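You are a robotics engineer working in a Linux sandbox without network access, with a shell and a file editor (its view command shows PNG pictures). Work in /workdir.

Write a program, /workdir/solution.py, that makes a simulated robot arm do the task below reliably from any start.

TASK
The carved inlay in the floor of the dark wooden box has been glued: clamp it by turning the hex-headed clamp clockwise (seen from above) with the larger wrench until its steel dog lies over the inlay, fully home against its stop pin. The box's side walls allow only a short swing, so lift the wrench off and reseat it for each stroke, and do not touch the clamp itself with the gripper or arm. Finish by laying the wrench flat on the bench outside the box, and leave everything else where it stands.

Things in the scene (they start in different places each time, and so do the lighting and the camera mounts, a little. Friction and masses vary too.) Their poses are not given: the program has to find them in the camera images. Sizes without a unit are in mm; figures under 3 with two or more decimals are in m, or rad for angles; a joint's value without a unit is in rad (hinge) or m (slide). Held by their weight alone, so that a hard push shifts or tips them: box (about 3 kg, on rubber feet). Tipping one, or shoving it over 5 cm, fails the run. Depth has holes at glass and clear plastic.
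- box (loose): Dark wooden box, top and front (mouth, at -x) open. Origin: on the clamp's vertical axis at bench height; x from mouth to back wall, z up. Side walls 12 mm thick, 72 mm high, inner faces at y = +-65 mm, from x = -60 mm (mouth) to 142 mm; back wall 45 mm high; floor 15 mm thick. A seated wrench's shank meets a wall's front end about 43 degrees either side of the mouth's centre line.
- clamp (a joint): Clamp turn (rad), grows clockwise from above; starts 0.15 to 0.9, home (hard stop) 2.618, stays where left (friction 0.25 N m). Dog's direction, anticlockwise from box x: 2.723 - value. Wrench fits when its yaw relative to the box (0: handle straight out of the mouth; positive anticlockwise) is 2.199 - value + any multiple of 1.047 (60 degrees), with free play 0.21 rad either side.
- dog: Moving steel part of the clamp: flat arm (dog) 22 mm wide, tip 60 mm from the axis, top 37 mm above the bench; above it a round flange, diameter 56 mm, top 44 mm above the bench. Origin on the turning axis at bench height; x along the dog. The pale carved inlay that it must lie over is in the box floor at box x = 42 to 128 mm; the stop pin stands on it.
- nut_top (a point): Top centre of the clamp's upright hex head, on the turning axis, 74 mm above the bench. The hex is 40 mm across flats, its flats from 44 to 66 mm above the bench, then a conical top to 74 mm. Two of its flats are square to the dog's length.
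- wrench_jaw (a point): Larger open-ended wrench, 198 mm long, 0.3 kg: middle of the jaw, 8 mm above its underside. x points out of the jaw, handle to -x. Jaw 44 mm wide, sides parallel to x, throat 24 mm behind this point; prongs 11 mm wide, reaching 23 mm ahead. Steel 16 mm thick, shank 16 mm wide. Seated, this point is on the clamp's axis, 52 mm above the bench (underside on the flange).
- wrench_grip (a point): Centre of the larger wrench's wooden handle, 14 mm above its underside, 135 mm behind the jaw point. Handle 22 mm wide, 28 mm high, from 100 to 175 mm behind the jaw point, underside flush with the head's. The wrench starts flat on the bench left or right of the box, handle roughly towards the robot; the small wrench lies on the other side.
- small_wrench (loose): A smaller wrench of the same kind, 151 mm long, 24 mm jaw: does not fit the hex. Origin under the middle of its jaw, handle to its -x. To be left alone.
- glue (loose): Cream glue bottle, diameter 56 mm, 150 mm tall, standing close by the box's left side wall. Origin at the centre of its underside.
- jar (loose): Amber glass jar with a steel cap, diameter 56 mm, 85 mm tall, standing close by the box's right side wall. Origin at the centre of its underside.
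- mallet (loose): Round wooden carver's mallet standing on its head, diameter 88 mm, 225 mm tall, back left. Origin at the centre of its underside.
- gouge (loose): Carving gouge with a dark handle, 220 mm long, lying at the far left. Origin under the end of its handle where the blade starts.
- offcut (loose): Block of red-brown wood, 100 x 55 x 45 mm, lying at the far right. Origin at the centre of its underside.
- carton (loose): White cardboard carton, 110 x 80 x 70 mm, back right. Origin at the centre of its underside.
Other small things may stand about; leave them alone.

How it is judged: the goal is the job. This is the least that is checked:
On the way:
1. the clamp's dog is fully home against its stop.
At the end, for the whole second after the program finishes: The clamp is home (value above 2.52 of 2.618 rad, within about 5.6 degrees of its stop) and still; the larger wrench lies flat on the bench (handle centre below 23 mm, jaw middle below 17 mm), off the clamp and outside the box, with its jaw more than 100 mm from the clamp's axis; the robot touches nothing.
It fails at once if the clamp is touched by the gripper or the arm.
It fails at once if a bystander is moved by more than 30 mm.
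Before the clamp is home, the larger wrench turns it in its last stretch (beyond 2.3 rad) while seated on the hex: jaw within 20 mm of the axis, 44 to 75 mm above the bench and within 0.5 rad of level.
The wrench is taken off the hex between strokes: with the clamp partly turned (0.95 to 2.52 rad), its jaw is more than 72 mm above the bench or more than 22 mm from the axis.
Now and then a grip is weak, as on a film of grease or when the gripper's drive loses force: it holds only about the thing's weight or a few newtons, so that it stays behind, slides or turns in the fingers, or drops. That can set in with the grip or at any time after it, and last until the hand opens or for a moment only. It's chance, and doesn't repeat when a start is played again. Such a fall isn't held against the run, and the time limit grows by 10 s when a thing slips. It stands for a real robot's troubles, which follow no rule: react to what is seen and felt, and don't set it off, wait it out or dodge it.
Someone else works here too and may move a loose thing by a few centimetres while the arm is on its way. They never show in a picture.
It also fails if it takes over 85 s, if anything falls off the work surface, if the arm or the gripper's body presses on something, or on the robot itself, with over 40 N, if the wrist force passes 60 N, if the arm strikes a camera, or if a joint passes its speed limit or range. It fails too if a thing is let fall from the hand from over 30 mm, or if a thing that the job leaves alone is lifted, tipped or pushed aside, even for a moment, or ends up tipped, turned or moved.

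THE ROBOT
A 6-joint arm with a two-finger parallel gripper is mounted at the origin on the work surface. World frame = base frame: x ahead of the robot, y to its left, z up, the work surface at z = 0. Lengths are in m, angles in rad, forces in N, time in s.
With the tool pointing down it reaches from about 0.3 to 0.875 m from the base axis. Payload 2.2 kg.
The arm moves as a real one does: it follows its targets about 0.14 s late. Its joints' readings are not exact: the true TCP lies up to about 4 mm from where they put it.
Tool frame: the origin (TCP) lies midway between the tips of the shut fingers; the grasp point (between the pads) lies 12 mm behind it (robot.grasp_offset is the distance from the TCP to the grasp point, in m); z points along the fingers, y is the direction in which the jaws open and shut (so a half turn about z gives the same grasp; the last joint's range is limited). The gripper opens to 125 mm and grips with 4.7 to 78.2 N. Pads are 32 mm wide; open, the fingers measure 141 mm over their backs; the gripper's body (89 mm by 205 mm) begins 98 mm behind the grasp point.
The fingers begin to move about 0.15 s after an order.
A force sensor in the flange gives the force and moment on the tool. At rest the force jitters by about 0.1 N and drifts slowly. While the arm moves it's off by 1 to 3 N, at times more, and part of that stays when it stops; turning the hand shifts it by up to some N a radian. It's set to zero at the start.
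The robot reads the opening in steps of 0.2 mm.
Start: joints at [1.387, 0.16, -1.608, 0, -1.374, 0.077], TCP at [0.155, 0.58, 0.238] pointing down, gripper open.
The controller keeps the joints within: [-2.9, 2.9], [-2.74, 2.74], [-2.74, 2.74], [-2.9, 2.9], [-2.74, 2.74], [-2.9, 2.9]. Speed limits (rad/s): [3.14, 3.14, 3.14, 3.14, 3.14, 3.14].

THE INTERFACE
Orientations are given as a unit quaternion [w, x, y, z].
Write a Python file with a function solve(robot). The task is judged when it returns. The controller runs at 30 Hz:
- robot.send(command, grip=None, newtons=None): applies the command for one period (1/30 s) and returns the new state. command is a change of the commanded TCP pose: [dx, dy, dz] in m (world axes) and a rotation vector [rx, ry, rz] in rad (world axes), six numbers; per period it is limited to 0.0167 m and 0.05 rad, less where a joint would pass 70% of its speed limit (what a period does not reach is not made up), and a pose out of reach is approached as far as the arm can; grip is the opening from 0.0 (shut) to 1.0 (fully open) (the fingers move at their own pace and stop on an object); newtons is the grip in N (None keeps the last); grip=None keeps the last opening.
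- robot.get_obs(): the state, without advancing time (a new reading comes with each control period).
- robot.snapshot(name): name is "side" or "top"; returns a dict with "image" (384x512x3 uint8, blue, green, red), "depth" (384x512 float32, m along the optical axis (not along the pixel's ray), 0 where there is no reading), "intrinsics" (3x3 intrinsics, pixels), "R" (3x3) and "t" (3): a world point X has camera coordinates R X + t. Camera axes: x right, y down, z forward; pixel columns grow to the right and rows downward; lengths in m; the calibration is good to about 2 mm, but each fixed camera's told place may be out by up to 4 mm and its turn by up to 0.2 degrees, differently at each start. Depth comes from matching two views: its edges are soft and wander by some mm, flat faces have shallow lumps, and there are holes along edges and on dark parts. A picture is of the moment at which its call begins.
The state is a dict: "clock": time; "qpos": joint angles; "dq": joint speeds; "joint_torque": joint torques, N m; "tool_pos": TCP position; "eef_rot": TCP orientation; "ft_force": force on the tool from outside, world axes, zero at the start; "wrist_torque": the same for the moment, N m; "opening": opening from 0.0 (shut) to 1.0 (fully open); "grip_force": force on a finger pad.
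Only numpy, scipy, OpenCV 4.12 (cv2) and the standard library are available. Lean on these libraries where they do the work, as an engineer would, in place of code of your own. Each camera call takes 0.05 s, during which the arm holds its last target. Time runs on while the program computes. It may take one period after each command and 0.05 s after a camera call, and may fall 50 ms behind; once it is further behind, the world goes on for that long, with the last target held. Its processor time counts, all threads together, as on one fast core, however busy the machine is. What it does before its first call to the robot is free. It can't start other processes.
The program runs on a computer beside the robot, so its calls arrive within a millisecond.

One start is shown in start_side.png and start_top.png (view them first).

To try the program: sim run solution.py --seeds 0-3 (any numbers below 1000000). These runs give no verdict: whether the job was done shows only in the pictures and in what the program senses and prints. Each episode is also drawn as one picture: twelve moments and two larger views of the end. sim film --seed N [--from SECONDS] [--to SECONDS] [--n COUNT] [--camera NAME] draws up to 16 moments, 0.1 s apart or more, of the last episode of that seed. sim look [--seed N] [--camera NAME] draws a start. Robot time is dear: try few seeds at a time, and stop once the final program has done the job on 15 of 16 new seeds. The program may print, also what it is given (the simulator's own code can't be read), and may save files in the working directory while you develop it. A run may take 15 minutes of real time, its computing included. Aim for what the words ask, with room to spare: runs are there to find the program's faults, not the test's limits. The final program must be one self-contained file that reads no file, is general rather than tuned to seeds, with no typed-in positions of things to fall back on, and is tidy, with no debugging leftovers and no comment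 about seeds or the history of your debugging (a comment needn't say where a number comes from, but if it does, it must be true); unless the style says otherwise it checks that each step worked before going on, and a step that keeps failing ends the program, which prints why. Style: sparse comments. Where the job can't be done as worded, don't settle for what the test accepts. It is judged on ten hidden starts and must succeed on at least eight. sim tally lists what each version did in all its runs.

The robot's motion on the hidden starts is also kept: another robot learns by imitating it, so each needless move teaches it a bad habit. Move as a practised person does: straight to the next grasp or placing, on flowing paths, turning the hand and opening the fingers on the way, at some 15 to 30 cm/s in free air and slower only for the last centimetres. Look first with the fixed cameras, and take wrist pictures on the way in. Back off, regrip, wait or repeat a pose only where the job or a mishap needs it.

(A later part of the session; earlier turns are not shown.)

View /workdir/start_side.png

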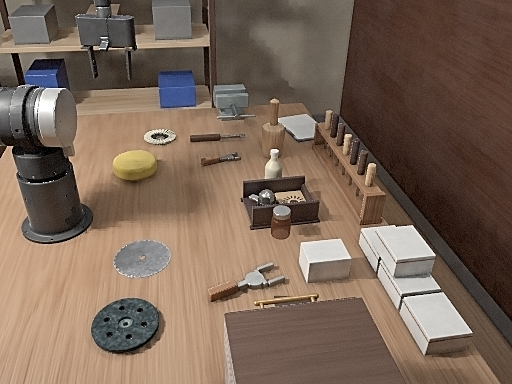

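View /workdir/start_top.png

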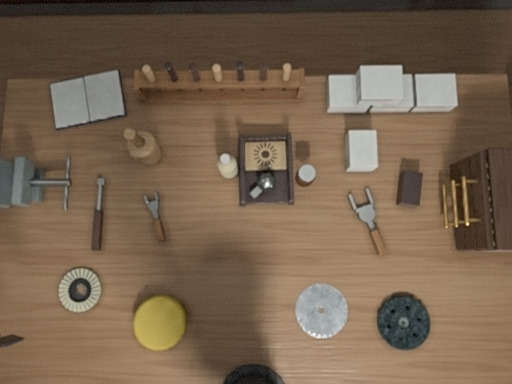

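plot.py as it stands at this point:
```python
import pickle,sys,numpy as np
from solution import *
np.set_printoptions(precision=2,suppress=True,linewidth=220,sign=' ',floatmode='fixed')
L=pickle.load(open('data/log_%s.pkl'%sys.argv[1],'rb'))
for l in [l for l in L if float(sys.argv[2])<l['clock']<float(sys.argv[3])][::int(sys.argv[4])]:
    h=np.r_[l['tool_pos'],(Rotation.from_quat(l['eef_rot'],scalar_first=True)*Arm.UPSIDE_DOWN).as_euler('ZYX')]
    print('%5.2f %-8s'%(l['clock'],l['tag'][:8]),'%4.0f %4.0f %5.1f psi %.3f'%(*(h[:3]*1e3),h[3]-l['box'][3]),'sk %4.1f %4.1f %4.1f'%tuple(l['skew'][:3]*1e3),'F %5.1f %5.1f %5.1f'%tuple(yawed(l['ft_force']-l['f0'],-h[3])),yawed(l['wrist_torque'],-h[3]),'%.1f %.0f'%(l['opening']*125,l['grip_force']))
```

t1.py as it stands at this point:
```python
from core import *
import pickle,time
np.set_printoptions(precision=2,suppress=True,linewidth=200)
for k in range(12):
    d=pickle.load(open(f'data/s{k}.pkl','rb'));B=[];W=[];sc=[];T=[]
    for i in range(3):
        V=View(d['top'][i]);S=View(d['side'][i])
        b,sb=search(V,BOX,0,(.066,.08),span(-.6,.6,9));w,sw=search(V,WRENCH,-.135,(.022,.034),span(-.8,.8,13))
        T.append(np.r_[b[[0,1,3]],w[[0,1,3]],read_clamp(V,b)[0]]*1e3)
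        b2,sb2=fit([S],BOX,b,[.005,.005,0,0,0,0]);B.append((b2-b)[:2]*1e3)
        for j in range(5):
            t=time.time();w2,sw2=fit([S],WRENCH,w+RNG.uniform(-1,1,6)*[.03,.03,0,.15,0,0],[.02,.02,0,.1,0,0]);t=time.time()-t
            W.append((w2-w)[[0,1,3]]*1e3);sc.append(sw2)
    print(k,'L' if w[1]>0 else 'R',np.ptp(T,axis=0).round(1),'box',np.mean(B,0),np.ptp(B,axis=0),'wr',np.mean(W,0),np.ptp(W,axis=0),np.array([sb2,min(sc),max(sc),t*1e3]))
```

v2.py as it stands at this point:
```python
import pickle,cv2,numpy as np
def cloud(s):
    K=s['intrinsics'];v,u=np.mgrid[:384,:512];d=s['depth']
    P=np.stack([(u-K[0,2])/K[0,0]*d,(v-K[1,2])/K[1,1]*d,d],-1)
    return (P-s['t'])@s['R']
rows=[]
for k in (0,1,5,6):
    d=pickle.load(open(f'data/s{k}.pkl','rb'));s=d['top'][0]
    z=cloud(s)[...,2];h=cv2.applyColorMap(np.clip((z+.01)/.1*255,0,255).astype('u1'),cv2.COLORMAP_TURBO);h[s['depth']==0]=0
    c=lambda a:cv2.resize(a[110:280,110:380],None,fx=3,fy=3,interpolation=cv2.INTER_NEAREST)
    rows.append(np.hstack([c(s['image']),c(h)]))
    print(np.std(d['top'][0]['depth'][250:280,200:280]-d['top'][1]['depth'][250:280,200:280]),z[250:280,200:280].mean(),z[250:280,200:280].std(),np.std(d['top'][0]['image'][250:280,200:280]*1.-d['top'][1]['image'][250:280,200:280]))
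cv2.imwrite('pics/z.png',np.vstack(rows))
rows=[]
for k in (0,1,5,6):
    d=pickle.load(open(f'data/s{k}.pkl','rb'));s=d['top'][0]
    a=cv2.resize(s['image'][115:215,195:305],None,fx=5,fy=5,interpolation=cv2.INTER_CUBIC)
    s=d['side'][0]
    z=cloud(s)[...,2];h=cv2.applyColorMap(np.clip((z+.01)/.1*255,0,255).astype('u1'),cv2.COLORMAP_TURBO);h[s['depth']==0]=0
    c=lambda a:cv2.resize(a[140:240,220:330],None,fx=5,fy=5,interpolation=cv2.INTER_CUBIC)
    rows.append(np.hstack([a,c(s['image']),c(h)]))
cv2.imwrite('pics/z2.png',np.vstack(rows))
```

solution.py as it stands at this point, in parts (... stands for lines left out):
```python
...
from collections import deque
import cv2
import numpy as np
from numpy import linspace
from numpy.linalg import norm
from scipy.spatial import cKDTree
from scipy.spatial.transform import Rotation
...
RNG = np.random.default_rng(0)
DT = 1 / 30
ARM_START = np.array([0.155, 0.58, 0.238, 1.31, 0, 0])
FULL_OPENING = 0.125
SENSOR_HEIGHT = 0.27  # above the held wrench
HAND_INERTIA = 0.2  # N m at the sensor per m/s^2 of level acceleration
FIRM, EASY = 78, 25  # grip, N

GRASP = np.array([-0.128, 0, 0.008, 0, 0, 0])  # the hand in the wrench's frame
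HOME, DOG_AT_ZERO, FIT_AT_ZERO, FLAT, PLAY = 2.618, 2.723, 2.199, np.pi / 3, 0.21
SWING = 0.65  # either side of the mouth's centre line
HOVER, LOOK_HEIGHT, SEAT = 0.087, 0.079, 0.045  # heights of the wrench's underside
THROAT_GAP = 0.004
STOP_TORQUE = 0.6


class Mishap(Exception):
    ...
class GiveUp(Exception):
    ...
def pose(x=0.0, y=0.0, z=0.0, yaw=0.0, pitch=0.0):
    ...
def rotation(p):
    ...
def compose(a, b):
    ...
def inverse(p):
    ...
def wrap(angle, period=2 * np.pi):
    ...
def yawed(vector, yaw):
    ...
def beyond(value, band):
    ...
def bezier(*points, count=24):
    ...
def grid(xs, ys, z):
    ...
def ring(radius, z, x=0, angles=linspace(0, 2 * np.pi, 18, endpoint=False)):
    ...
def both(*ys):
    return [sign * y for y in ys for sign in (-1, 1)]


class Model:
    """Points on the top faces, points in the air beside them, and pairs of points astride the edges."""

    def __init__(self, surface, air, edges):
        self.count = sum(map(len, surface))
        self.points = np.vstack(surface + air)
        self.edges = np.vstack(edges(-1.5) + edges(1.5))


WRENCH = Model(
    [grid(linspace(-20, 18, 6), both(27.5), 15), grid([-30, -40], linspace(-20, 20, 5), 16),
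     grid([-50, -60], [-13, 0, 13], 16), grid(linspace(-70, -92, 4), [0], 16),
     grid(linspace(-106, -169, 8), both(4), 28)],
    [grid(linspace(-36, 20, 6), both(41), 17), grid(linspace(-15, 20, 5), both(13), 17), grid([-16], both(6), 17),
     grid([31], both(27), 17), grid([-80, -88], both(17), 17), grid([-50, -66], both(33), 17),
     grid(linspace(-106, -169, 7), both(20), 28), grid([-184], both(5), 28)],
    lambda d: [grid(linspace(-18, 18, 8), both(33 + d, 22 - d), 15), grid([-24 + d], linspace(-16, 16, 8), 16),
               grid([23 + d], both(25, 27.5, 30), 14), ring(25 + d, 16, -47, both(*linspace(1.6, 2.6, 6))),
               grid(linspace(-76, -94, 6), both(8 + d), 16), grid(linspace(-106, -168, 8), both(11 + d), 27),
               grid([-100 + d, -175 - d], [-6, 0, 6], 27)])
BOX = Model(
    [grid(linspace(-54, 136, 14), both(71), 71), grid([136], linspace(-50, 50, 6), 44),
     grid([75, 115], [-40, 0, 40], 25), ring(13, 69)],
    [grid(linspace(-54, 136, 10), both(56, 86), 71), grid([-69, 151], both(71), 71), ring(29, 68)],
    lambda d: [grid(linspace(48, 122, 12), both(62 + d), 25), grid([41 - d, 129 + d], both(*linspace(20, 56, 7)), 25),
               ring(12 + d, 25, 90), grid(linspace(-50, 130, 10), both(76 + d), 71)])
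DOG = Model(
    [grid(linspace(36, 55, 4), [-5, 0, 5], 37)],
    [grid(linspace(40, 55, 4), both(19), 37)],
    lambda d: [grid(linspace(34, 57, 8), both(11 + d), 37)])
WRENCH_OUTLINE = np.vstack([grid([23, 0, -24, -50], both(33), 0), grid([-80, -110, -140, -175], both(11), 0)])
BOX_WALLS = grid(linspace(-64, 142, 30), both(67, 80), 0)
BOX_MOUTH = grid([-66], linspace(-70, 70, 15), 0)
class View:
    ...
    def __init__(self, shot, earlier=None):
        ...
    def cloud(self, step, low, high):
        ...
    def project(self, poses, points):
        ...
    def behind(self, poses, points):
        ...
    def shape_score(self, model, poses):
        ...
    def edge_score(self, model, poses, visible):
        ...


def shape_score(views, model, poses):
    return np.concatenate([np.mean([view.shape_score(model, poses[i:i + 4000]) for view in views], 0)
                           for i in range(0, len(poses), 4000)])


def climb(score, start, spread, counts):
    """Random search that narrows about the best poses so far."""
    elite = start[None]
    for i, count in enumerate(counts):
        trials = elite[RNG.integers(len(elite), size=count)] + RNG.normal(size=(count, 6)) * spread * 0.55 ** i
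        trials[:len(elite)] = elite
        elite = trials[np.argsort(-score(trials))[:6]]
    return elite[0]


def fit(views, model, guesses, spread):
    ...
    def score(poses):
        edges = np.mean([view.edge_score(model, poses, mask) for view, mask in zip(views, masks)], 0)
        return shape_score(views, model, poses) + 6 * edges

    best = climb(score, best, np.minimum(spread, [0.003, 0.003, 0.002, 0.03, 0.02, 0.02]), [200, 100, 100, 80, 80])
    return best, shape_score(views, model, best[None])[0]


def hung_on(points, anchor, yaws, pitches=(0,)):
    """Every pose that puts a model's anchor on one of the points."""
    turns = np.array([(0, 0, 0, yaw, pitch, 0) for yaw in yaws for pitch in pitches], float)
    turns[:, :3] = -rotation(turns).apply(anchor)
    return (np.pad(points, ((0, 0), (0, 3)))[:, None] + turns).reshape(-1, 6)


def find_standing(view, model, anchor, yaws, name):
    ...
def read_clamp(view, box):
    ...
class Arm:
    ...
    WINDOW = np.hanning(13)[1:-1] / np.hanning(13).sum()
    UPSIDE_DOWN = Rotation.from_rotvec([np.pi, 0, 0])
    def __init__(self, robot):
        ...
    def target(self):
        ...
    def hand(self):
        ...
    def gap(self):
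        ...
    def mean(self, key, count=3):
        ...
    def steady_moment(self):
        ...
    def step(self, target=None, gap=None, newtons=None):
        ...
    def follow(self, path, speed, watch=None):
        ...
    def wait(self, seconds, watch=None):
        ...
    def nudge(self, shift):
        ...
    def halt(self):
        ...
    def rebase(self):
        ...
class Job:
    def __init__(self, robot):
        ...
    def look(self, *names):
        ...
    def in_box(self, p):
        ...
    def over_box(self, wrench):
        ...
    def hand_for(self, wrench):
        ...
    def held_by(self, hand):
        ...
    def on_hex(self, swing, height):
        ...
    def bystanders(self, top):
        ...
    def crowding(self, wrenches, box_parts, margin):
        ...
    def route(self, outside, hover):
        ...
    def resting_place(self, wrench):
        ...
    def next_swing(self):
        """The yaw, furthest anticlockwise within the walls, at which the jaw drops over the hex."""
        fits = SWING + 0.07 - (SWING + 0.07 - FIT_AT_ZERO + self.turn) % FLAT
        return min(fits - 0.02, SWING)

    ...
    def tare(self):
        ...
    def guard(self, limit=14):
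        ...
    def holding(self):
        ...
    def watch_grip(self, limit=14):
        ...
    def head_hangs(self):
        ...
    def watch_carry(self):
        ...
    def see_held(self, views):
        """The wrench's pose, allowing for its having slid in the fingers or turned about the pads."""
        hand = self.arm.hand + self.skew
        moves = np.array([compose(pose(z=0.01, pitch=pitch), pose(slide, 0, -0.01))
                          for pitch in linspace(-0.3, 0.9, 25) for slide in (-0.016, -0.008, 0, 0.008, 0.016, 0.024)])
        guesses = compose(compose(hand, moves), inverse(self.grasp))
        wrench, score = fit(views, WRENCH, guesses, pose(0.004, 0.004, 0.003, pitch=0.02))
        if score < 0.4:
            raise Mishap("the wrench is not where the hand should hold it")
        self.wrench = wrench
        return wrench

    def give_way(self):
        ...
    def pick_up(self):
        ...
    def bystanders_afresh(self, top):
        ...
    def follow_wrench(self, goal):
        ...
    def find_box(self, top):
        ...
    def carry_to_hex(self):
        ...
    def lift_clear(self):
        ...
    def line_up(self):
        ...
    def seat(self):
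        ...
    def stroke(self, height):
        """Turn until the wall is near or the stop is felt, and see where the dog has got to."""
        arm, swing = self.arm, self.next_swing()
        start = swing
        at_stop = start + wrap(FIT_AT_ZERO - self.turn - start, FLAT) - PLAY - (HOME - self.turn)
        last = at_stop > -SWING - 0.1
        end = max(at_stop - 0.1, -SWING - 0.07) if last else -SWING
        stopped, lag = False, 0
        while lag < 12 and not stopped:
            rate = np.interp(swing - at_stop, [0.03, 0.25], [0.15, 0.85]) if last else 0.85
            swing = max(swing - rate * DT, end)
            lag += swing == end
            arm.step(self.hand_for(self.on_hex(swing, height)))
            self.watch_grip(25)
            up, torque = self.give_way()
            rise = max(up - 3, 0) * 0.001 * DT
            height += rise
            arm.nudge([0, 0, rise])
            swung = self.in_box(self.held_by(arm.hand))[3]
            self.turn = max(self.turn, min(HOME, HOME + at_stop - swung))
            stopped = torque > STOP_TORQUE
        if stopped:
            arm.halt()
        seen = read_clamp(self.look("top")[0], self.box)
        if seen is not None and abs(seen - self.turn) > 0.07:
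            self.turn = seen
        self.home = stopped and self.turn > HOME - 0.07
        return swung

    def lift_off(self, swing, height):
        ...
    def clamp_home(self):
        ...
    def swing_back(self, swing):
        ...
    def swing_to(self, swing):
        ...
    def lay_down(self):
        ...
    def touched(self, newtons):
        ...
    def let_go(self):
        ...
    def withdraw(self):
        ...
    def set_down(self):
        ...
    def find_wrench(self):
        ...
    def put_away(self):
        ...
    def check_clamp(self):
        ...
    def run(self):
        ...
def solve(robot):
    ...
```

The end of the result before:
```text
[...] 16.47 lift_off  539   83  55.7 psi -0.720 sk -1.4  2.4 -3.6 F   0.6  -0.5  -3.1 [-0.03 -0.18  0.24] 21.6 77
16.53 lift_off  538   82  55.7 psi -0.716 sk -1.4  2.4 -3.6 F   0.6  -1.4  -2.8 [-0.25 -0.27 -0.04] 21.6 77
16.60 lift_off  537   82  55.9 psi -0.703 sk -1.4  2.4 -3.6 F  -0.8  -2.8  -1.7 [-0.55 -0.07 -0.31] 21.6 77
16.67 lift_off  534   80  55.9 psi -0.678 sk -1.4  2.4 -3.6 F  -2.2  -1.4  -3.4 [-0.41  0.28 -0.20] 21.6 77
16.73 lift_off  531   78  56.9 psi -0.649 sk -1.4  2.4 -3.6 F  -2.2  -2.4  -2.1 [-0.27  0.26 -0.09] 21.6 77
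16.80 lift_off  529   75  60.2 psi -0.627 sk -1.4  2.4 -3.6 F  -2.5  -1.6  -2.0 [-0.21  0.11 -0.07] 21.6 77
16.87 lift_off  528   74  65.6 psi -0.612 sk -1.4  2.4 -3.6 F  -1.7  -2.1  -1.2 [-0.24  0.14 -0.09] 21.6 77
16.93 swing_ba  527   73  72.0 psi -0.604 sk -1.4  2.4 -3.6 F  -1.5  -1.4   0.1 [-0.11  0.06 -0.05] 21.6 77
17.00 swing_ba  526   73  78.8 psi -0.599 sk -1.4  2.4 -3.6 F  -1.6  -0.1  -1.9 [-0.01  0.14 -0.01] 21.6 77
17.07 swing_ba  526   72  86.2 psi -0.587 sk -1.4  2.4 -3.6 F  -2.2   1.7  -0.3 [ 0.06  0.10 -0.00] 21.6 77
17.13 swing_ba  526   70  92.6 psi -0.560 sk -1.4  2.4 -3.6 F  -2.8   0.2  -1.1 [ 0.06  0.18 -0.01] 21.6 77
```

```bash
cd /workdir; python3 - <<'E'
s=open('solution.py').read()
s=s.replace("grid([41 - d, 129 + d], both(*linspace(20, 56, 7)), 25),\n               ring(12 + d, 25, 90), grid(linspace(-50, 130, 10), both(76 + d), 71)])","grid([41 - d, 129.5 + d], both(*linspace(20, 56, 7)), 25),\n               ring(11 + d, 25, 90)])")
s=s.replace("if score < 0.4:","if score < 0.15:")
open('solution.py','w').write(s)
E
cat > exp_tail.py <<'E'
def _run(s):
    s.pick_up();s.carry_to_hex()
    for i in range(3):
        s.line_up();h=s.seat();sw=s.stroke(h);s.lift_off(sw,h);s.swing_back(sw)
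    s.line_up();h=s.seat();a=s.arm;sw=s.next_swing();print('probe',a.states[-1]['clock'],s.turn)
    while sw>.17:
        sw-=.2*DT;a.step(s.hand_for(s.on_hex(sw,h)));u,t=s.give_way()
        if t>1.3:a.halt();break
    a.wait(.5);read_clamp(s.look('top')[0],s.box)
Job.run=_run
E
(cat solution.py; sed 's/^#TMAX/TMAX=40/' dev_tail.py; cat exp_tail.py) > exp.py; sim run exp.py --seeds 3; ls data
```

```text
seed 3: ran (23.07 s)
  peaks (forces smoothed over 0.04 s; joint_speed as a share of its limit): {'wrist_N': 5.95, 'joint_speed': 0.52}; upsets: ['wrench was moved 25 mm at 1.4 s']
  printed:
       0.00 find_standing  B [605.0, -28.1, 0.0, 29.0, 0.0, 0.0] 1.22 
       0.00 find_standing  W [563.0, 304.3, 0.0, 183.2, 0.0, 0.0] 1.45 
       0.00 read_clamp     D [605.0, -28.1, 0.0, 2553.9, 0.0, 0.0] 1.41 v=0.198
       0.00 __init__       B [605.0, -25.3, 0.0, 29.0, 0.0, 0.0] 0.50 
       2.10 follow_wrench  W [551.9, 322.5, 0.0, 207.1, 0.0, 0.0] 0.87 
       3.15 find_box       B [605.0, -30.3, 0.0, 52.7, 0.0, 0.0] 1.29 
       6.13 find_box       B [604.9, -29.4, 0.0, 45.3, 0.0, 0.0] 1.04 
       6.13 see_held       W [599.4, -24.4, 79.0, -71.1, -7.9, 0.3] 0.54 
       8.13 read_clamp     D [604.9, -29.3, 0.0, 1967.7, 0.0, 0.0] 0.19 v=0.798
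       10.15 find_box       B [604.9, -29.9, 0.0, 50.2, 0.0, 0.0] 0.70 
       10.15 see_held       W [601.6, -32.7, 86.0, 646.5, -14.6, -0.3] 0.40 
       13.02 read_clamp     D [604.9, -29.6, 0.0, 1292.5, 0.0, 0.0] 1.11 v=1.477
       14.27 find_box       B [605.0, -29.3, 0.0, 40.1, 0.0, 0.0] 0.98 
       14.27 see_held       W [601.4, -27.6, 81.0, -303.2, -12.6, 0.3] 0.63 
       16.00 read_clamp     D [605.0, -29.5, 0.0, 1260.2, 0.0, 0.0] 1.15 v=1.506
       18.02 find_box       B [605.0, -30.2, 0.0, 50.4, 0.0, 0.0] 0.64 
       18.02 see_held       W [598.0, -33.4, 84.6, 645.1, -4.2, 0.5] 0.32 
    probe 19.0167 1.5740516084535292
       21.72 read_clamp     D [605.0, -29.8, 0.0, 1047.0, 0.0, 0.0] 1.23 v=1.723
    done: the clamp is home and the wrench lies on the bench
    phases pick_up@0.0 carry_to_hex@3.3 line_up@5.6 seat@6.1 stroke@7.1 lift_off@8.1 swing_back@8.8 line_up@9.6 seat@10.2 stroke@11.2 lift_off@13.0 swing_back@13.6 line_up@13.8 seat@14.3 stroke@15.3 lift_off@16.0 swing_back@16.6 line_up@17.5 seat@18.0 -@19.0
    log 6050
seed 3 drawn, picture: /workdir/pics/film_19_3.png
1 run
log_6050.pkl
log_6178.pkl
s0.pkl
s1.pkl
s10.pkl
s11.pkl
s2.pkl
s3.pkl
s4.pkl
s5.pkl
s6.pkl
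s7.pkl
s8.pkl
s9.pkl
shots_6050.pkl
shots_6178.pkl
```

```bash
cd /workdir; cat > t4.py <<'E'
from solution import *
import pickle
np.set_printoptions(precision=2,suppress=True,linewidth=200)
for k in (3,1,8,10):
  d=pickle.load(open(f'data/s{k}.pkl','rb'))
  for i in range(3):
    V=View(d['top'][i]);b=find_standing(V,BOX,[0,0,.073],linspace(-.7,.7,11),'') if i==0 else b
    c=compose(b,pose(.085));E=[];D=[]
    for dy in linspace(-.04,.04,17):
        P=compose(np.array([c+pose(x,y,yaw=dy) for x in linspace(-.002,.002,17) for y in linspace(-.002,.002,17)]),pose(-.085))
        e=V.edge_score(BOX,P,1);E.append(6*e.max());D.append(V.shape_score(BOX,P)[e.argmax()])
    print(k,b[3].round(3),'E',np.array(E)-max(E));print('        D',np.array(D)-max(D))
d=pickle.load(open('data/s3.pkl','rb'));cv2.imwrite('pics/z.png',cv2.resize(d['top'][0]['image'][125:210,225:305],None,fx=10,fy=10,interpolation=cv2.INTER_NEAREST))
E
python3 t4.py
```

View /workdir/pics/z.png

```text
3 0.029 E [-0.54 -0.46 -0.39 -0.32 -0.25 -0.19 -0.14 -0.09 -0.05 -0.03 -0.01  0.   -0.   -0.02 -0.04 -0.08 -0.11]
        D [-0.29 -0.28 -0.22 -0.13 -0.08  0.   -0.01 -0.02 -0.   -0.07 -0.1  -0.13 -0.12 -0.09 -0.14 -0.18 -0.22]
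3 0.029 E [-0.5  -0.43 -0.36 -0.29 -0.23 -0.16 -0.1  -0.06 -0.03 -0.01  0.   -0.   -0.01 -0.02 -0.05 -0.09 -0.12]
        D [-0.49 -0.38 -0.33 -0.15 -0.11 -0.04 -0.01  0.   -0.01 -0.04 -0.08 -0.14 -0.13 -0.12 -0.17 -0.18 -0.26]
3 0.029 E [-0.49 -0.42 -0.35 -0.28 -0.21 -0.15 -0.1  -0.06 -0.04 -0.03 -0.01  0.   -0.   -0.02 -0.05 -0.07 -0.12]
        D [-0.42 -0.33 -0.29 -0.15 -0.09  0.   -0.03 -0.02 -0.05 -0.07 -0.14 -0.15 -0.09 -0.1  -0.15 -0.19 -0.18]
1 0.216 E [-0.29 -0.23 -0.18 -0.15 -0.12 -0.09 -0.06 -0.04 -0.02 -0.01  0.   -0.   -0.01 -0.03 -0.06 -0.1  -0.15]
        D [-0.07 -0.02 -0.05 -0.03  0.   -0.01 -0.06 -0.05 -0.1  -0.1  -0.15 -0.17 -0.19 -0.16 -0.19 -0.22 -0.29]
1 0.216 E [-0.22 -0.18 -0.14 -0.1  -0.06 -0.04 -0.02  0.   -0.   -0.01 -0.01 -0.01 -0.03 -0.03 -0.05 -0.09 -0.13]
        D [-0.11 -0.11 -0.08 -0.08 -0.05  0.   -0.06 -0.06 -0.06 -0.1  -0.14 -0.18 -0.19 -0.21 -0.26 -0.32 -0.29]
1 0.216 E [-0.26 -0.21 -0.17 -0.13 -0.11 -0.07 -0.04 -0.02 -0.01 -0.01  0.   -0.01 -0.02 -0.02 -0.06 -0.1  -0.15]
        D [-0.08 -0.01 -0.01 -0.04 -0.03 -0.02 -0.01  0.   -0.   -0.05 -0.15 -0.16 -0.08 -0.09 -0.12 -0.19 -0.23]
8 0.131 E [-0.44 -0.36 -0.28 -0.22 -0.16 -0.11 -0.07 -0.04 -0.02 -0.01  0.   -0.01 -0.02 -0.04 -0.07 -0.11 -0.16]
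        D [-0.32 -0.27 -0.25 -0.2  -0.13 -0.05 -0.02  0.   -0.05 -0.04 -0.04 -0.05 -0.09 -0.13 -0.16 -0.19 -0.26]
8 0.131 E [-0.41 -0.33 -0.27 -0.21 -0.15 -0.11 -0.07 -0.03 -0.01  0.   -0.   -0.01 -0.03 -0.05 -0.09 -0.14 -0.19]
        D [-0.39 -0.37 -0.37 -0.33 -0.29 -0.22 -0.18 -0.12 -0.11 -0.1  -0.09 -0.02 -0.04  0.   -0.08 -0.15 -0.2 ]
8 0.131 E [-0.43 -0.36 -0.29 -0.23 -0.18 -0.12 -0.08 -0.05 -0.03 -0.01 -0.    0.   -0.01 -0.04 -0.07 -0.11 -0.16]
        D [-0.22 -0.2  -0.2  -0.17 -0.14 -0.07 -0.06 -0.04 -0.04 -0.03  0.   -0.03 -0.06 -0.12 -0.16 -0.17 -0.17]
10 -0.182 E [-0.35 -0.27 -0.21 -0.16 -0.11 -0.07 -0.04 -0.02 -0.    0.   -0.01 -0.02 -0.04 -0.07 -0.11 -0.17 -0.22]
        D [-0.21 -0.19 -0.16 -0.17 -0.14 -0.13 -0.1  -0.08 -0.1  -0.08 -0.06 -0.07 -0.03  0.   -0.01 -0.11 -0.17]
10 -0.182 E [-0.37 -0.29 -0.24 -0.17 -0.12 -0.08 -0.05 -0.02 -0.   -0.    0.   -0.01 -0.03 -0.05 -0.09 -0.14 -0.2 ]
        D [-0.36 -0.31 -0.31 -0.29 -0.22 -0.17 -0.22 -0.09 -0.09 -0.11 -0.07  0.   -0.03 -0.11 -0.15 -0.19 -0.23]
10 -0.182 E [-0.36 -0.29 -0.22 -0.17 -0.11 -0.08 -0.04 -0.02  0.   -0.01 -0.01 -0.02 -0.04 -0.08 -0.13 -0.17 -0.24]
        D [-0.28 -0.23 -0.24 -0.17 -0.1  -0.1  -0.04  0.   -0.01 -0.01 -0.02 -0.01 -0.06 -0.05 -0.09 -0.15 -0.2 ]
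```

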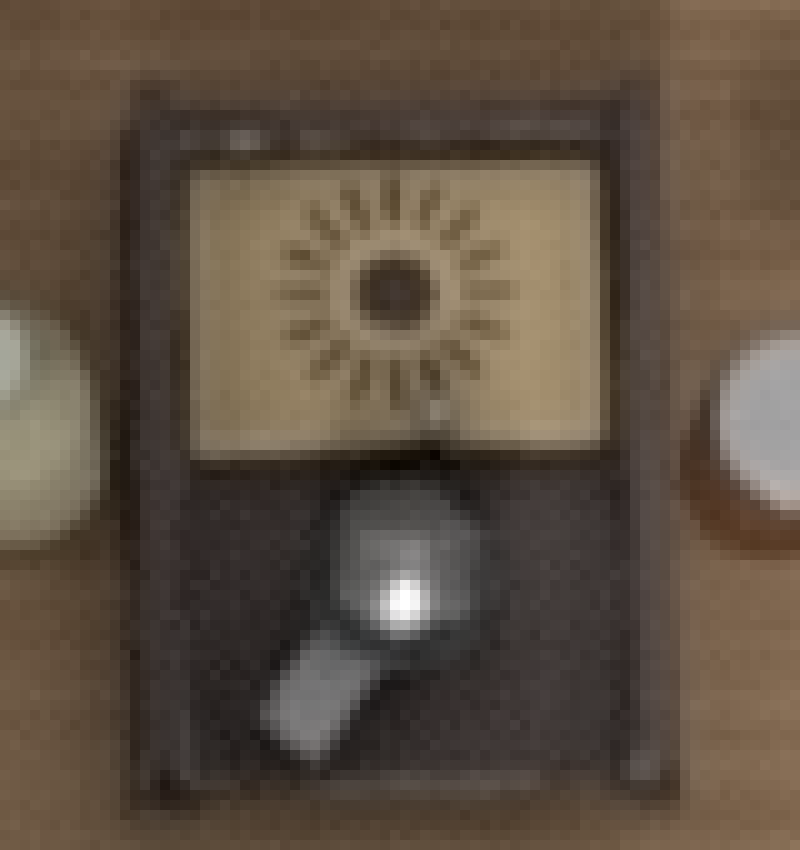

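```bash
cd /workdir; python3 - <<'E'
s=open('solution.py').read()
a=s.index('def climb(');b=s.index('def hung_on')
s=s[:a]+'''def climb(score, start, spread, counts, centre):
    """Random search that narrows about the best poses so far, turning them about a centre."""
    elite = start[None]
    for i, count in enumerate(counts):
        parents = elite[RNG.integers(len(elite), size=count)]
        trials = parents + RNG.normal(size=(count, 6)) * spread * 0.55 ** i
        trials[:, :3] += (rotation(parents).apply(centre) - rotation(trials).apply(centre)) * (spread[:3] > 0)
        trials[:len(elite)] = elite
        elite = trials[np.argsort(-score(trials))[:6]]
    return elite[0]


def fit(views, model, guesses, spread):
    """Match depth first, then mainly the sharper colour edges. Gives the pose and its depth score."""
    guesses, spread, centre = np.atleast_2d(guesses), np.array(spread, float), model.edges.mean(0)
    best = guesses[shape_score(views, model, guesses).argmax()]
    best = climb(lambda p: shape_score(views, model, p), best, spread, [400, 200, 100, 100], centre)
    masks = [(view.behind(best[None], model.edges) < 15).reshape(2, -1).all(0) for view in views]

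    def score(poses):
        edges = np.mean([view.edge_score(model, poses, mask) for view, mask in zip(views, masks)], 0)
        return shape_score(views, model, poses) + model.edge_weight * edges

    fine = np.minimum(spread, [0.003, 0.003, 0.002, 0.03, 0.02, 0.02])
    best = climb(score, best, fine, [200, 100, 100, 80, 80], centre)
    return best, shape_score(views, model, best[None])[0]


'''+s[b:]
s=s.replace('''    def __init__(self, surface, air, edges):
''','''    def __init__(self, surface, air, edges, edge_weight=8):
        self.edge_weight = edge_weight
''').replace("ring(11 + d, 25, 90)])","ring(11 + d, 25, 90)],\n    edge_weight=40)")
s=s.replace("FLAT, PLAY = 2.618, 2.723, 2.199, np.pi / 3, 0.21","FLAT = 2.618, 2.723, 2.199, np.pi / 3\nPLAY = 0.28  # of the jaw on the hex, under load").replace("SWING = 0.65","SWING = 0.68").replace("-SWING - 0.07) if","-SWING - 0.045) if")
s=s.replace("SWING + 0.07 - (SWING + 0.07 - FIT","SWING + 0.1 - (SWING + 0.1 - FIT").replace("min(fits - 0.02, SWING)","min(fits, SWING)")
open('solution.py','w').write(s)
E
sed -i 's/for i in range(3):/while s.turn<2.5:/;s/sw>.17/sw>.12/' exp_tail.py
(cat solution.py; sed 's/^#TMAX/TMAX=40/' dev_tail.py; cat exp_tail.py) > exp.py; rm data/log* data/shots*; sim run exp.py --seeds 3; f=$(ls data | grep log_ | sed 's/log_//;s/.pkl//'); python3 plot.py $f 11 30 3 | grep -E "stroke|-   "
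```

```text
seed 3: ran (26.45 s, 0.05 s of it while the program computed)
  peaks (forces smoothed over 0.04 s; joint_speed as a share of its limit): {'wrist_N': 5.94, 'joint_speed': 0.52}; upsets: ['wrench was moved 25 mm at 1.4 s']
  printed:
       0.00 find_standing  B [604.8, -30.3, 0.0, 52.8, 0.0, 0.0] 1.13 
       0.00 find_standing  W [563.0, 304.3, 0.0, 183.8, 0.0, 0.0] 1.45 
       0.00 read_clamp     D [604.8, -30.3, 0.0, 2507.0, 0.0, 0.0] 1.42 v=0.269
       0.00 __init__       B [606.3, -26.1, 0.0, 52.8, 0.0, 0.0] 0.52 
       2.15 follow_wrench  W [550.5, 321.3, 0.0, 204.3, 0.0, 0.0] 1.03 
       3.20 find_box       B [604.7, -30.4, 0.0, 53.9, 0.0, 0.0] 1.29 
       6.18 find_box       B [605.0, -29.4, 0.0, 41.7, 0.0, 0.0] 1.11 
       6.18 see_held       W [600.2, -26.3, 78.4, -109.1, 1.7, 0.2] 0.54 
       8.18 read_clamp     D [604.9, -29.9, 0.0, 495.4, 0.0, 0.0] 0.21 v=2.275
       10.27 find_box       B [604.4, -28.6, 0.0, 36.0, 0.0, 0.0] 0.71 
       10.27 see_held       W [601.3, -32.6, 87.6, 707.3, -22.7, -0.2] 0.32 
       13.27 read_clamp     D [604.6, -29.2, 0.0, 1240.0, 0.0, 0.0] 0.96 v=1.525
       15.35 find_box       B [604.6, -29.2, 0.0, 42.3, 0.0, 0.0] 0.64 
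       15.35 see_held       W [601.3, -32.3, 80.4, 704.3, -9.6, 1.9] 0.33 
       18.95 read_clamp     D [604.6, -29.2, 0.0, 191.6, 0.0, 0.0] 1.08 v=2.573
       21.03 find_box       B [605.0, -29.6, 0.0, 45.5, 0.0, 0.0] 0.58 
       21.03 see_held       W [600.7, -29.8, 82.8, 666.9, -14.8, 0.5] 0.36 
    probe 22.0333 2.618
       25.10 read_clamp     D [604.8, -29.4, 0.0, 111.6, 0.0, 0.0] 1.22 v=2.655
    done: the clamp is home and the wrench lies on the bench
    phases pick_up@0.0 carry_to_hex@3.4 line_up@5.7 seat@6.2 stroke@7.2 lift_off@8.2 swing_back@8.8 line_up@9.7 seat@10.3 stroke@11.3 lift_off@13.3 swing_back@13.9 line_up@14.8 seat@15.3 stroke@16.4 lift_off@18.9 swing_back@19.5 line_up@20.5 seat@21.0 -@22.0
    log 6047
seed 3 drawn, picture: /workdir/pics/film_20_3.png
1 run
11.33 stroke    503 -117  56.8 psi 0.661 sk  1.5  1.6  1.2 F   0.5  -0.8   0.1 [-0.48  0.16 -0.23] 21.6 78
11.43 stroke    502 -117  52.6 psi 0.660 sk  1.4  1.7  1.2 F  -0.3  -1.7   1.2 [-0.66 -0.04 -0.34] 21.6 78
11.53 stroke    502 -116  52.1 psi 0.649 sk  1.3  1.8  1.2 F  -0.6  -0.4   5.3 [-0.23 -0.14 -0.08] 21.6 78
11.63 stroke    499 -111  51.9 psi 0.608 sk  1.3  1.8  1.2 F  -0.9  -1.5   6.5 [-0.17 -0.35 -0.05] 21.6 78
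11.73 stroke    495 -104  52.1 psi 0.538 sk  1.2  1.8  1.2 F   0.6  -2.0   4.0 [-0.47 -0.28 -0.21] 21.6 78
11.83 stroke    489  -95  52.4 psi 0.457 sk  1.2  2.0  1.2 F   0.4  -2.8   2.2 [-0.89 -0.20 -0.39] 21.6 78
11.93 stroke    485  -85  52.6 psi 0.375 sk  1.0  2.2  1.2 F   2.5  -4.3   2.7 [-1.12 -0.20 -0.29] 21.6 78
12.03 stroke    481  -75  52.6 psi 0.291 sk  0.9  2.6  1.2 F   1.0  -3.7   1.5 [-1.05 -0.28 -0.23] 21.6 78
12.13 stroke    477  -65  52.6 psi 0.207 sk  0.8  2.9  1.2 F   1.7  -3.0   2.6 [-0.90 -0.35 -0.13] 21.6 78
12.23 stroke    475  -54  52.7 psi 0.123 sk  0.7  3.1  1.2 F   1.3  -3.5   3.0 [-0.70 -0.42 -0.07] 21.6 78
12.33 stroke    474  -43  52.7 psi 0.039 sk  0.7  3.3  1.2 F   1.0  -2.5   3.5 [-0.56 -0.43  0.04] 21.6 78
12.43 stroke    473  -32  52.7 psi -0.045 sk  0.7  3.5  1.2 F   0.0  -0.8   2.6 [-0.41 -0.39  0.11] 21.6 78
12.53 stroke    473  -21  52.6 psi -0.129 sk  0.7  3.5  1.2 F   0.6  -1.9   4.1 [-0.27 -0.37  0.17] 21.6 78
12.63 stroke    475  -10  52.5 psi -0.213 sk  0.7  3.6  1.2 F   2.2  -1.0   3.6 [-0.12 -0.78  0.23] 21.6 78
12.73 stroke    477    1  52.5 psi -0.297 sk  0.7  3.6  1.2 F   1.3   0.3   3.5 [-0.03 -0.64  0.26] 21.6 78
12.83 stroke    480   12  52.5 psi -0.382 sk  0.7  3.6  1.2 F  -0.1  -1.4   4.1 [-0.00 -0.46  0.30] 21.6 78
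12.93 stroke    484   23  52.4 psi -0.467 sk  0.7  3.6  1.2 F  -0.8   1.3   4.6 [ 0.02 -0.26  0.32] 21.6 78
13.03 stroke    489   32  52.4 psi -0.549 sk  0.7  3.6  1.2 F  -0.7  -0.3   5.2 [ 0.02 -0.27  0.27] 21.6 78
13.13 stroke    494   40  52.5 psi -0.616 sk  0.7  3.6  1.2 F  -0.6  -0.9   5.3 [-0.12 -0.37  0.16] 21.6 78
13.23 stroke    496   44  52.5 psi -0.654 sk  0.7  3.6  1.2 F   0.2  -2.0   4.5 [-0.17 -0.51  0.13] 21.6 78
16.38 stroke    502 -119  58.0 psi 0.668 sk  2.2  3.7 -0.4 F  -0.2  -0.1   0.1 [-0.02  0.19 -0.00] 21.6 78
16.48 stroke    501 -119  53.8 psi 0.666 sk  2.2  3.7 -0.4 F   0.3  -0.7  -1.8 [-0.18  0.18 -0.06] 21.6 78
16.58 stroke    501 -119  52.9 psi 0.651 sk  2.2  3.7 -0.4 F   0.2   0.4   0.8 [-0.03  0.06  0.03] 21.6 78
16.68 stroke    498 -115  52.8 psi 0.608 sk  2.2  3.7 -0.4 F   0.2  -1.2   1.4 [-0.06  0.08  0.01] 21.6 78
16.78 stroke    493 -108  52.9 psi 0.541 sk  2.2  3.7 -0.4 F   0.3  -0.7   1.1 [ 0.01  0.08  0.04] 21.6 78
16.88 stroke    487  -98  53.0 psi 0.463 sk  2.2  3.7 -0.4 F   0.1   0.9   0.5 [ 0.18  0.07  0.13] 21.6 78
16.98 stroke    482  -88  53.1 psi 0.381 sk  2.2  3.7 -0.4 F  -0.6  -1.1   0.1 [-0.01  0.12  0.31] 21.6 78
17.08 stroke    478  -78  53.1 psi 0.298 sk  2.2  3.7 -0.4 F   0.4   0.6   2.4 [ 0.10  0.10  0.36] 21.6 78
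17.18 stroke    474  -67  53.2 psi 0.214 sk  2.2  3.6 -0.4 F  -0.2   1.4   0.9 [ 0.22  0.16  0.41] 21.6 78
17.28 stroke    472  -56  53.2 psi 0.129 sk  2.2  3.6 -0.4 F  -0.7   0.2   0.4 [ 0.34  0.22  0.48] 21.6 78
17.38 stroke    470  -44  53.2 psi 0.045 sk  2.3  3.5 -0.4 F  -2.0   0.5   1.7 [ 0.40  0.30  0.53] 21.6 78
17.48 stroke    470  -33  53.2 psi -0.040 sk  2.3  3.4 -0.4 F  -1.8   1.4   1.6 [ 0.48  0.43  0.58] 21.6 78
17.58 stroke    470  -22  53.1 psi -0.124 sk  2.3  3.2 -0.4 F  -2.4   1.7   2.8 [ 0.56  0.48  0.61] 21.6 78
17.68 stroke    472  -10  53.1 psi -0.209 sk  2.3  3.0 -0.4 F  -0.3   2.4   3.3 [ 0.65  0.18  0.66] 21.6 78
17.78 stroke    474    1  53.0 psi -0.293 sk  2.3  2.8 -0.4 F  -2.0   3.0   2.7 [ 0.70  0.37  0.70] 21.6 78
17.88 stroke    477   12  53.0 psi -0.377 sk  2.3  2.6 -0.4 F  -4.0   1.6   2.7 [ 0.70  0.56  0.68] 21.6 78
17.98 stroke    481   22  52.9 psi -0.456 sk  2.3  2.3 -0.4 F  -3.2   1.2   3.4 [ 0.60  0.65  0.62] 21.6 78
18.08 stroke    485   30  52.9 psi -0.524 sk  2.4  2.0 -0.4 F  -4.3   1.7   4.2 [ 0.51  0.71  0.56] 21.6 78
18.18 stroke    488   37  52.8 psi -0.576 sk  2.5  1.8 -0.4 F  -2.5   0.3   3.8 [ 0.39  0.70  0.48] 21.6 78
18.28 stroke    491   41  52.9 psi -0.614 sk  2.7  1.6 -0.4 F  -2.2   1.2   3.6 [ 0.37  0.57  0.48] 21.6 78
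18.38 stroke    493   44  53.0 psi -0.642 sk  2.7  1.4 -0.4 F  -2.3   0.4   3.5 [ 0.35  0.48  0.48] 21.6 78
18.48 stroke    495   47  53.1 psi -0.664 sk  2.7  1.2 -0.4 F  -2.2   1.3   2.2 [ 0.46  0.45  0.55] 21.6 78
18.58 stroke    496   49  53.2 psi -0.683 sk  2.7  1.1 -0.4 F  -1.8   1.3   1.3 [ 0.49  0.40  0.57] 21.6 78
18.68 stroke    497   50  53.3 psi -0.699 sk  2.6  1.0 -0.4 F  -2.6   1.7   1.3 [ 0.57  0.43  0.57] 21.6 78
18.78 stroke    499   52  53.3 psi -0.712 sk  2.5  0.8 -0.4 F  -1.9   1.4   1.2 [ 0.58  0.43  0.55] 21.6 78
18.88 stroke    499   53  53.3 psi -0.720 sk  2.4  0.6 -0.4 F  -1.9   1.4   1.6 [ 0.58  0.40  0.53] 21.6 78
22.13 -         498 -115  54.4 psi 0.628 sk  2.7  3.1  0.1 F  -0.7  -1.6  -0.5 [-0.30  0.14 -0.16] 21.6 78
22.23 -         498 -115  52.8 psi 0.628 sk  2.7  3.1  0.1 F  -0.9  -0.8   1.7 [-0.19  0.10 -0.10] 21.6 78
22.33 -         498 -114  52.5 psi 0.620 sk  2.7  3.1  0.1 F  -0.0   1.6   3.2 [ 0.08 -0.25  0.05] 21.6 78
22.43 -         497 -113  52.5 psi 0.604 sk  2.7  3.1  0.1 F  -0.8   0.4   2.6 [-0.02 -0.09  0.02] 21.6 78
22.53 -         495 -111  52.5 psi 0.585 sk  2.7  3.1  0.1 F  -0.5  -1.1   2.4 [-0.08 -0.05 -0.05] 21.6 78
22.63 -         494 -109  52.6 psi 0.566 sk  2.7  3.1  0.1 F  -0.3  -0.9   2.5 [-0.15 -0.06 -0.08] 21.6 78
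22.73 -         493 -106  52.7 psi 0.546 sk  2.7  3.1  0.1 F   0.2  -1.3   2.3 [-0.31 -0.04 -0.15] 21.6 78
22.83 -         491 -104  52.7 psi 0.526 sk  2.6  3.2  0.1 F  -0.6  -1.6   1.2 [-0.42 -0.04 -0.19] 21.6 78
22.93 -         490 -102  52.7 psi 0.506 sk  2.6  3.3  0.1 F   0.3  -3.0   1.7 [-0.55 -0.04 -0.26] 21.6 78
23.03 -         489 -100  52.7 psi 0.486 sk  2.5  3.4  0.1 F   0.3  -3.2   1.8 [-0.60 -0.05 -0.29] 21.6 78
23.13 -         487  -98  52.8 psi 0.467 sk  2.4  3.5  0.1 F  -0.3  -2.0   1.7 [-0.61 -0.08 -0.30] 21.6 78
23.23 -         486  -95  52.7 psi 0.447 sk  2.3  3.7  0.1 F   0.5  -2.2   2.2 [-0.63 -0.12 -0.30] 21.6 78
23.33 -         485  -93  52.7 psi 0.427 sk  2.3  3.9  0.1 F  -0.0  -4.0   2.0 [-0.64 -0.14 -0.32] 21.6 78
23.43 -         484  -91  52.7 psi 0.408 sk  2.2  4.0  0.1 F  -0.1  -2.6   1.5 [-0.60 -0.15 -0.30] 21.6 78
23.53 -         483  -89  52.7 psi 0.388 sk  2.1  4.2  0.1 F  -0.2  -2.4   1.7 [-0.56 -0.17 -0.24] 21.6 78
23.63 -         481  -86  52.7 psi 0.369 sk  2.1  4.3  0.1 F   0.3  -2.5   3.0 [-0.53 -0.23 -0.14] 21.6 78
23.73 -         480  -84  52.7 psi 0.350 sk  2.0  4.4  0.1 F  -0.2  -1.7   3.2 [-0.49 -0.21 -0.02] 21.6 78
23.83 -         479  -82  52.6 psi 0.330 sk  2.0  4.5  0.1 F   0.2  -1.0   3.6 [-0.36 -0.25  0.07] 21.6 78
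23.93 -         478  -79  52.6 psi 0.311 sk  1.9  4.6  0.1 F   0.2  -1.3   3.5 [-0.29 -0.22  0.19] 21.6 78
24.03 -         478  -77  52.6 psi 0.291 sk  1.9  4.6  0.1 F   0.9  -1.6   3.0 [-0.24 -0.30  0.32] 21.6 78
24.13 -         477  -74  52.5 psi 0.271 sk  1.9  4.7  0.1 F  -0.5  -0.6   2.9 [-0.16 -0.27  0.45] 21.6 78
24.23 -         476  -72  52.6 psi 0.251 sk  1.9  4.7  0.1 F  -0.3  -0.4   3.4 [-0.05 -0.30  0.54] 21.6 78
24.33 -         475  -69  52.5 psi 0.231 sk  1.9  4.7  0.1 F  -1.0   0.4   3.0 [ 0.02 -0.13  0.61] 21.6 78
24.43 -         474  -67  52.5 psi 0.211 sk  1.9  4.7  0.1 F  -1.4  -0.8   3.7 [ 0.09 -0.19  0.71] 21.6 78
24.53 -         474  -64  52.5 psi 0.190 sk  1.9  4.7  0.1 F  -1.1  -0.3   3.5 [ 0.18 -0.16  0.77] 21.6 78
24.63 -         473  -62  52.5 psi 0.170 sk  1.9  4.6  0.1 F  -1.0   0.3   3.3 [ 0.29 -0.17  0.84] 21.6 78
24.73 -         473  -59  52.5 psi 0.150 sk  1.9  4.6  0.1 F  -1.3   0.3   3.2 [ 0.41 -0.14  0.87] 21.6 78
24.83 -         472  -57  52.5 psi 0.133 sk  1.9  4.6  0.1 F  -1.2   1.2   2.9 [ 0.46 -0.14  0.87] 21.6 78
24.93 -         472  -55  52.5 psi 0.122 sk  1.9  4.6  0.1 F  -1.0   1.5   3.3 [ 0.50 -0.11  0.89] 21.6 78
25.03 -         472  -55  52.5 psi 0.118 sk  1.9  4.6  0.1 F  -1.0   2.7   3.6 [ 0.64 -0.09  0.93] 21.6 78
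```

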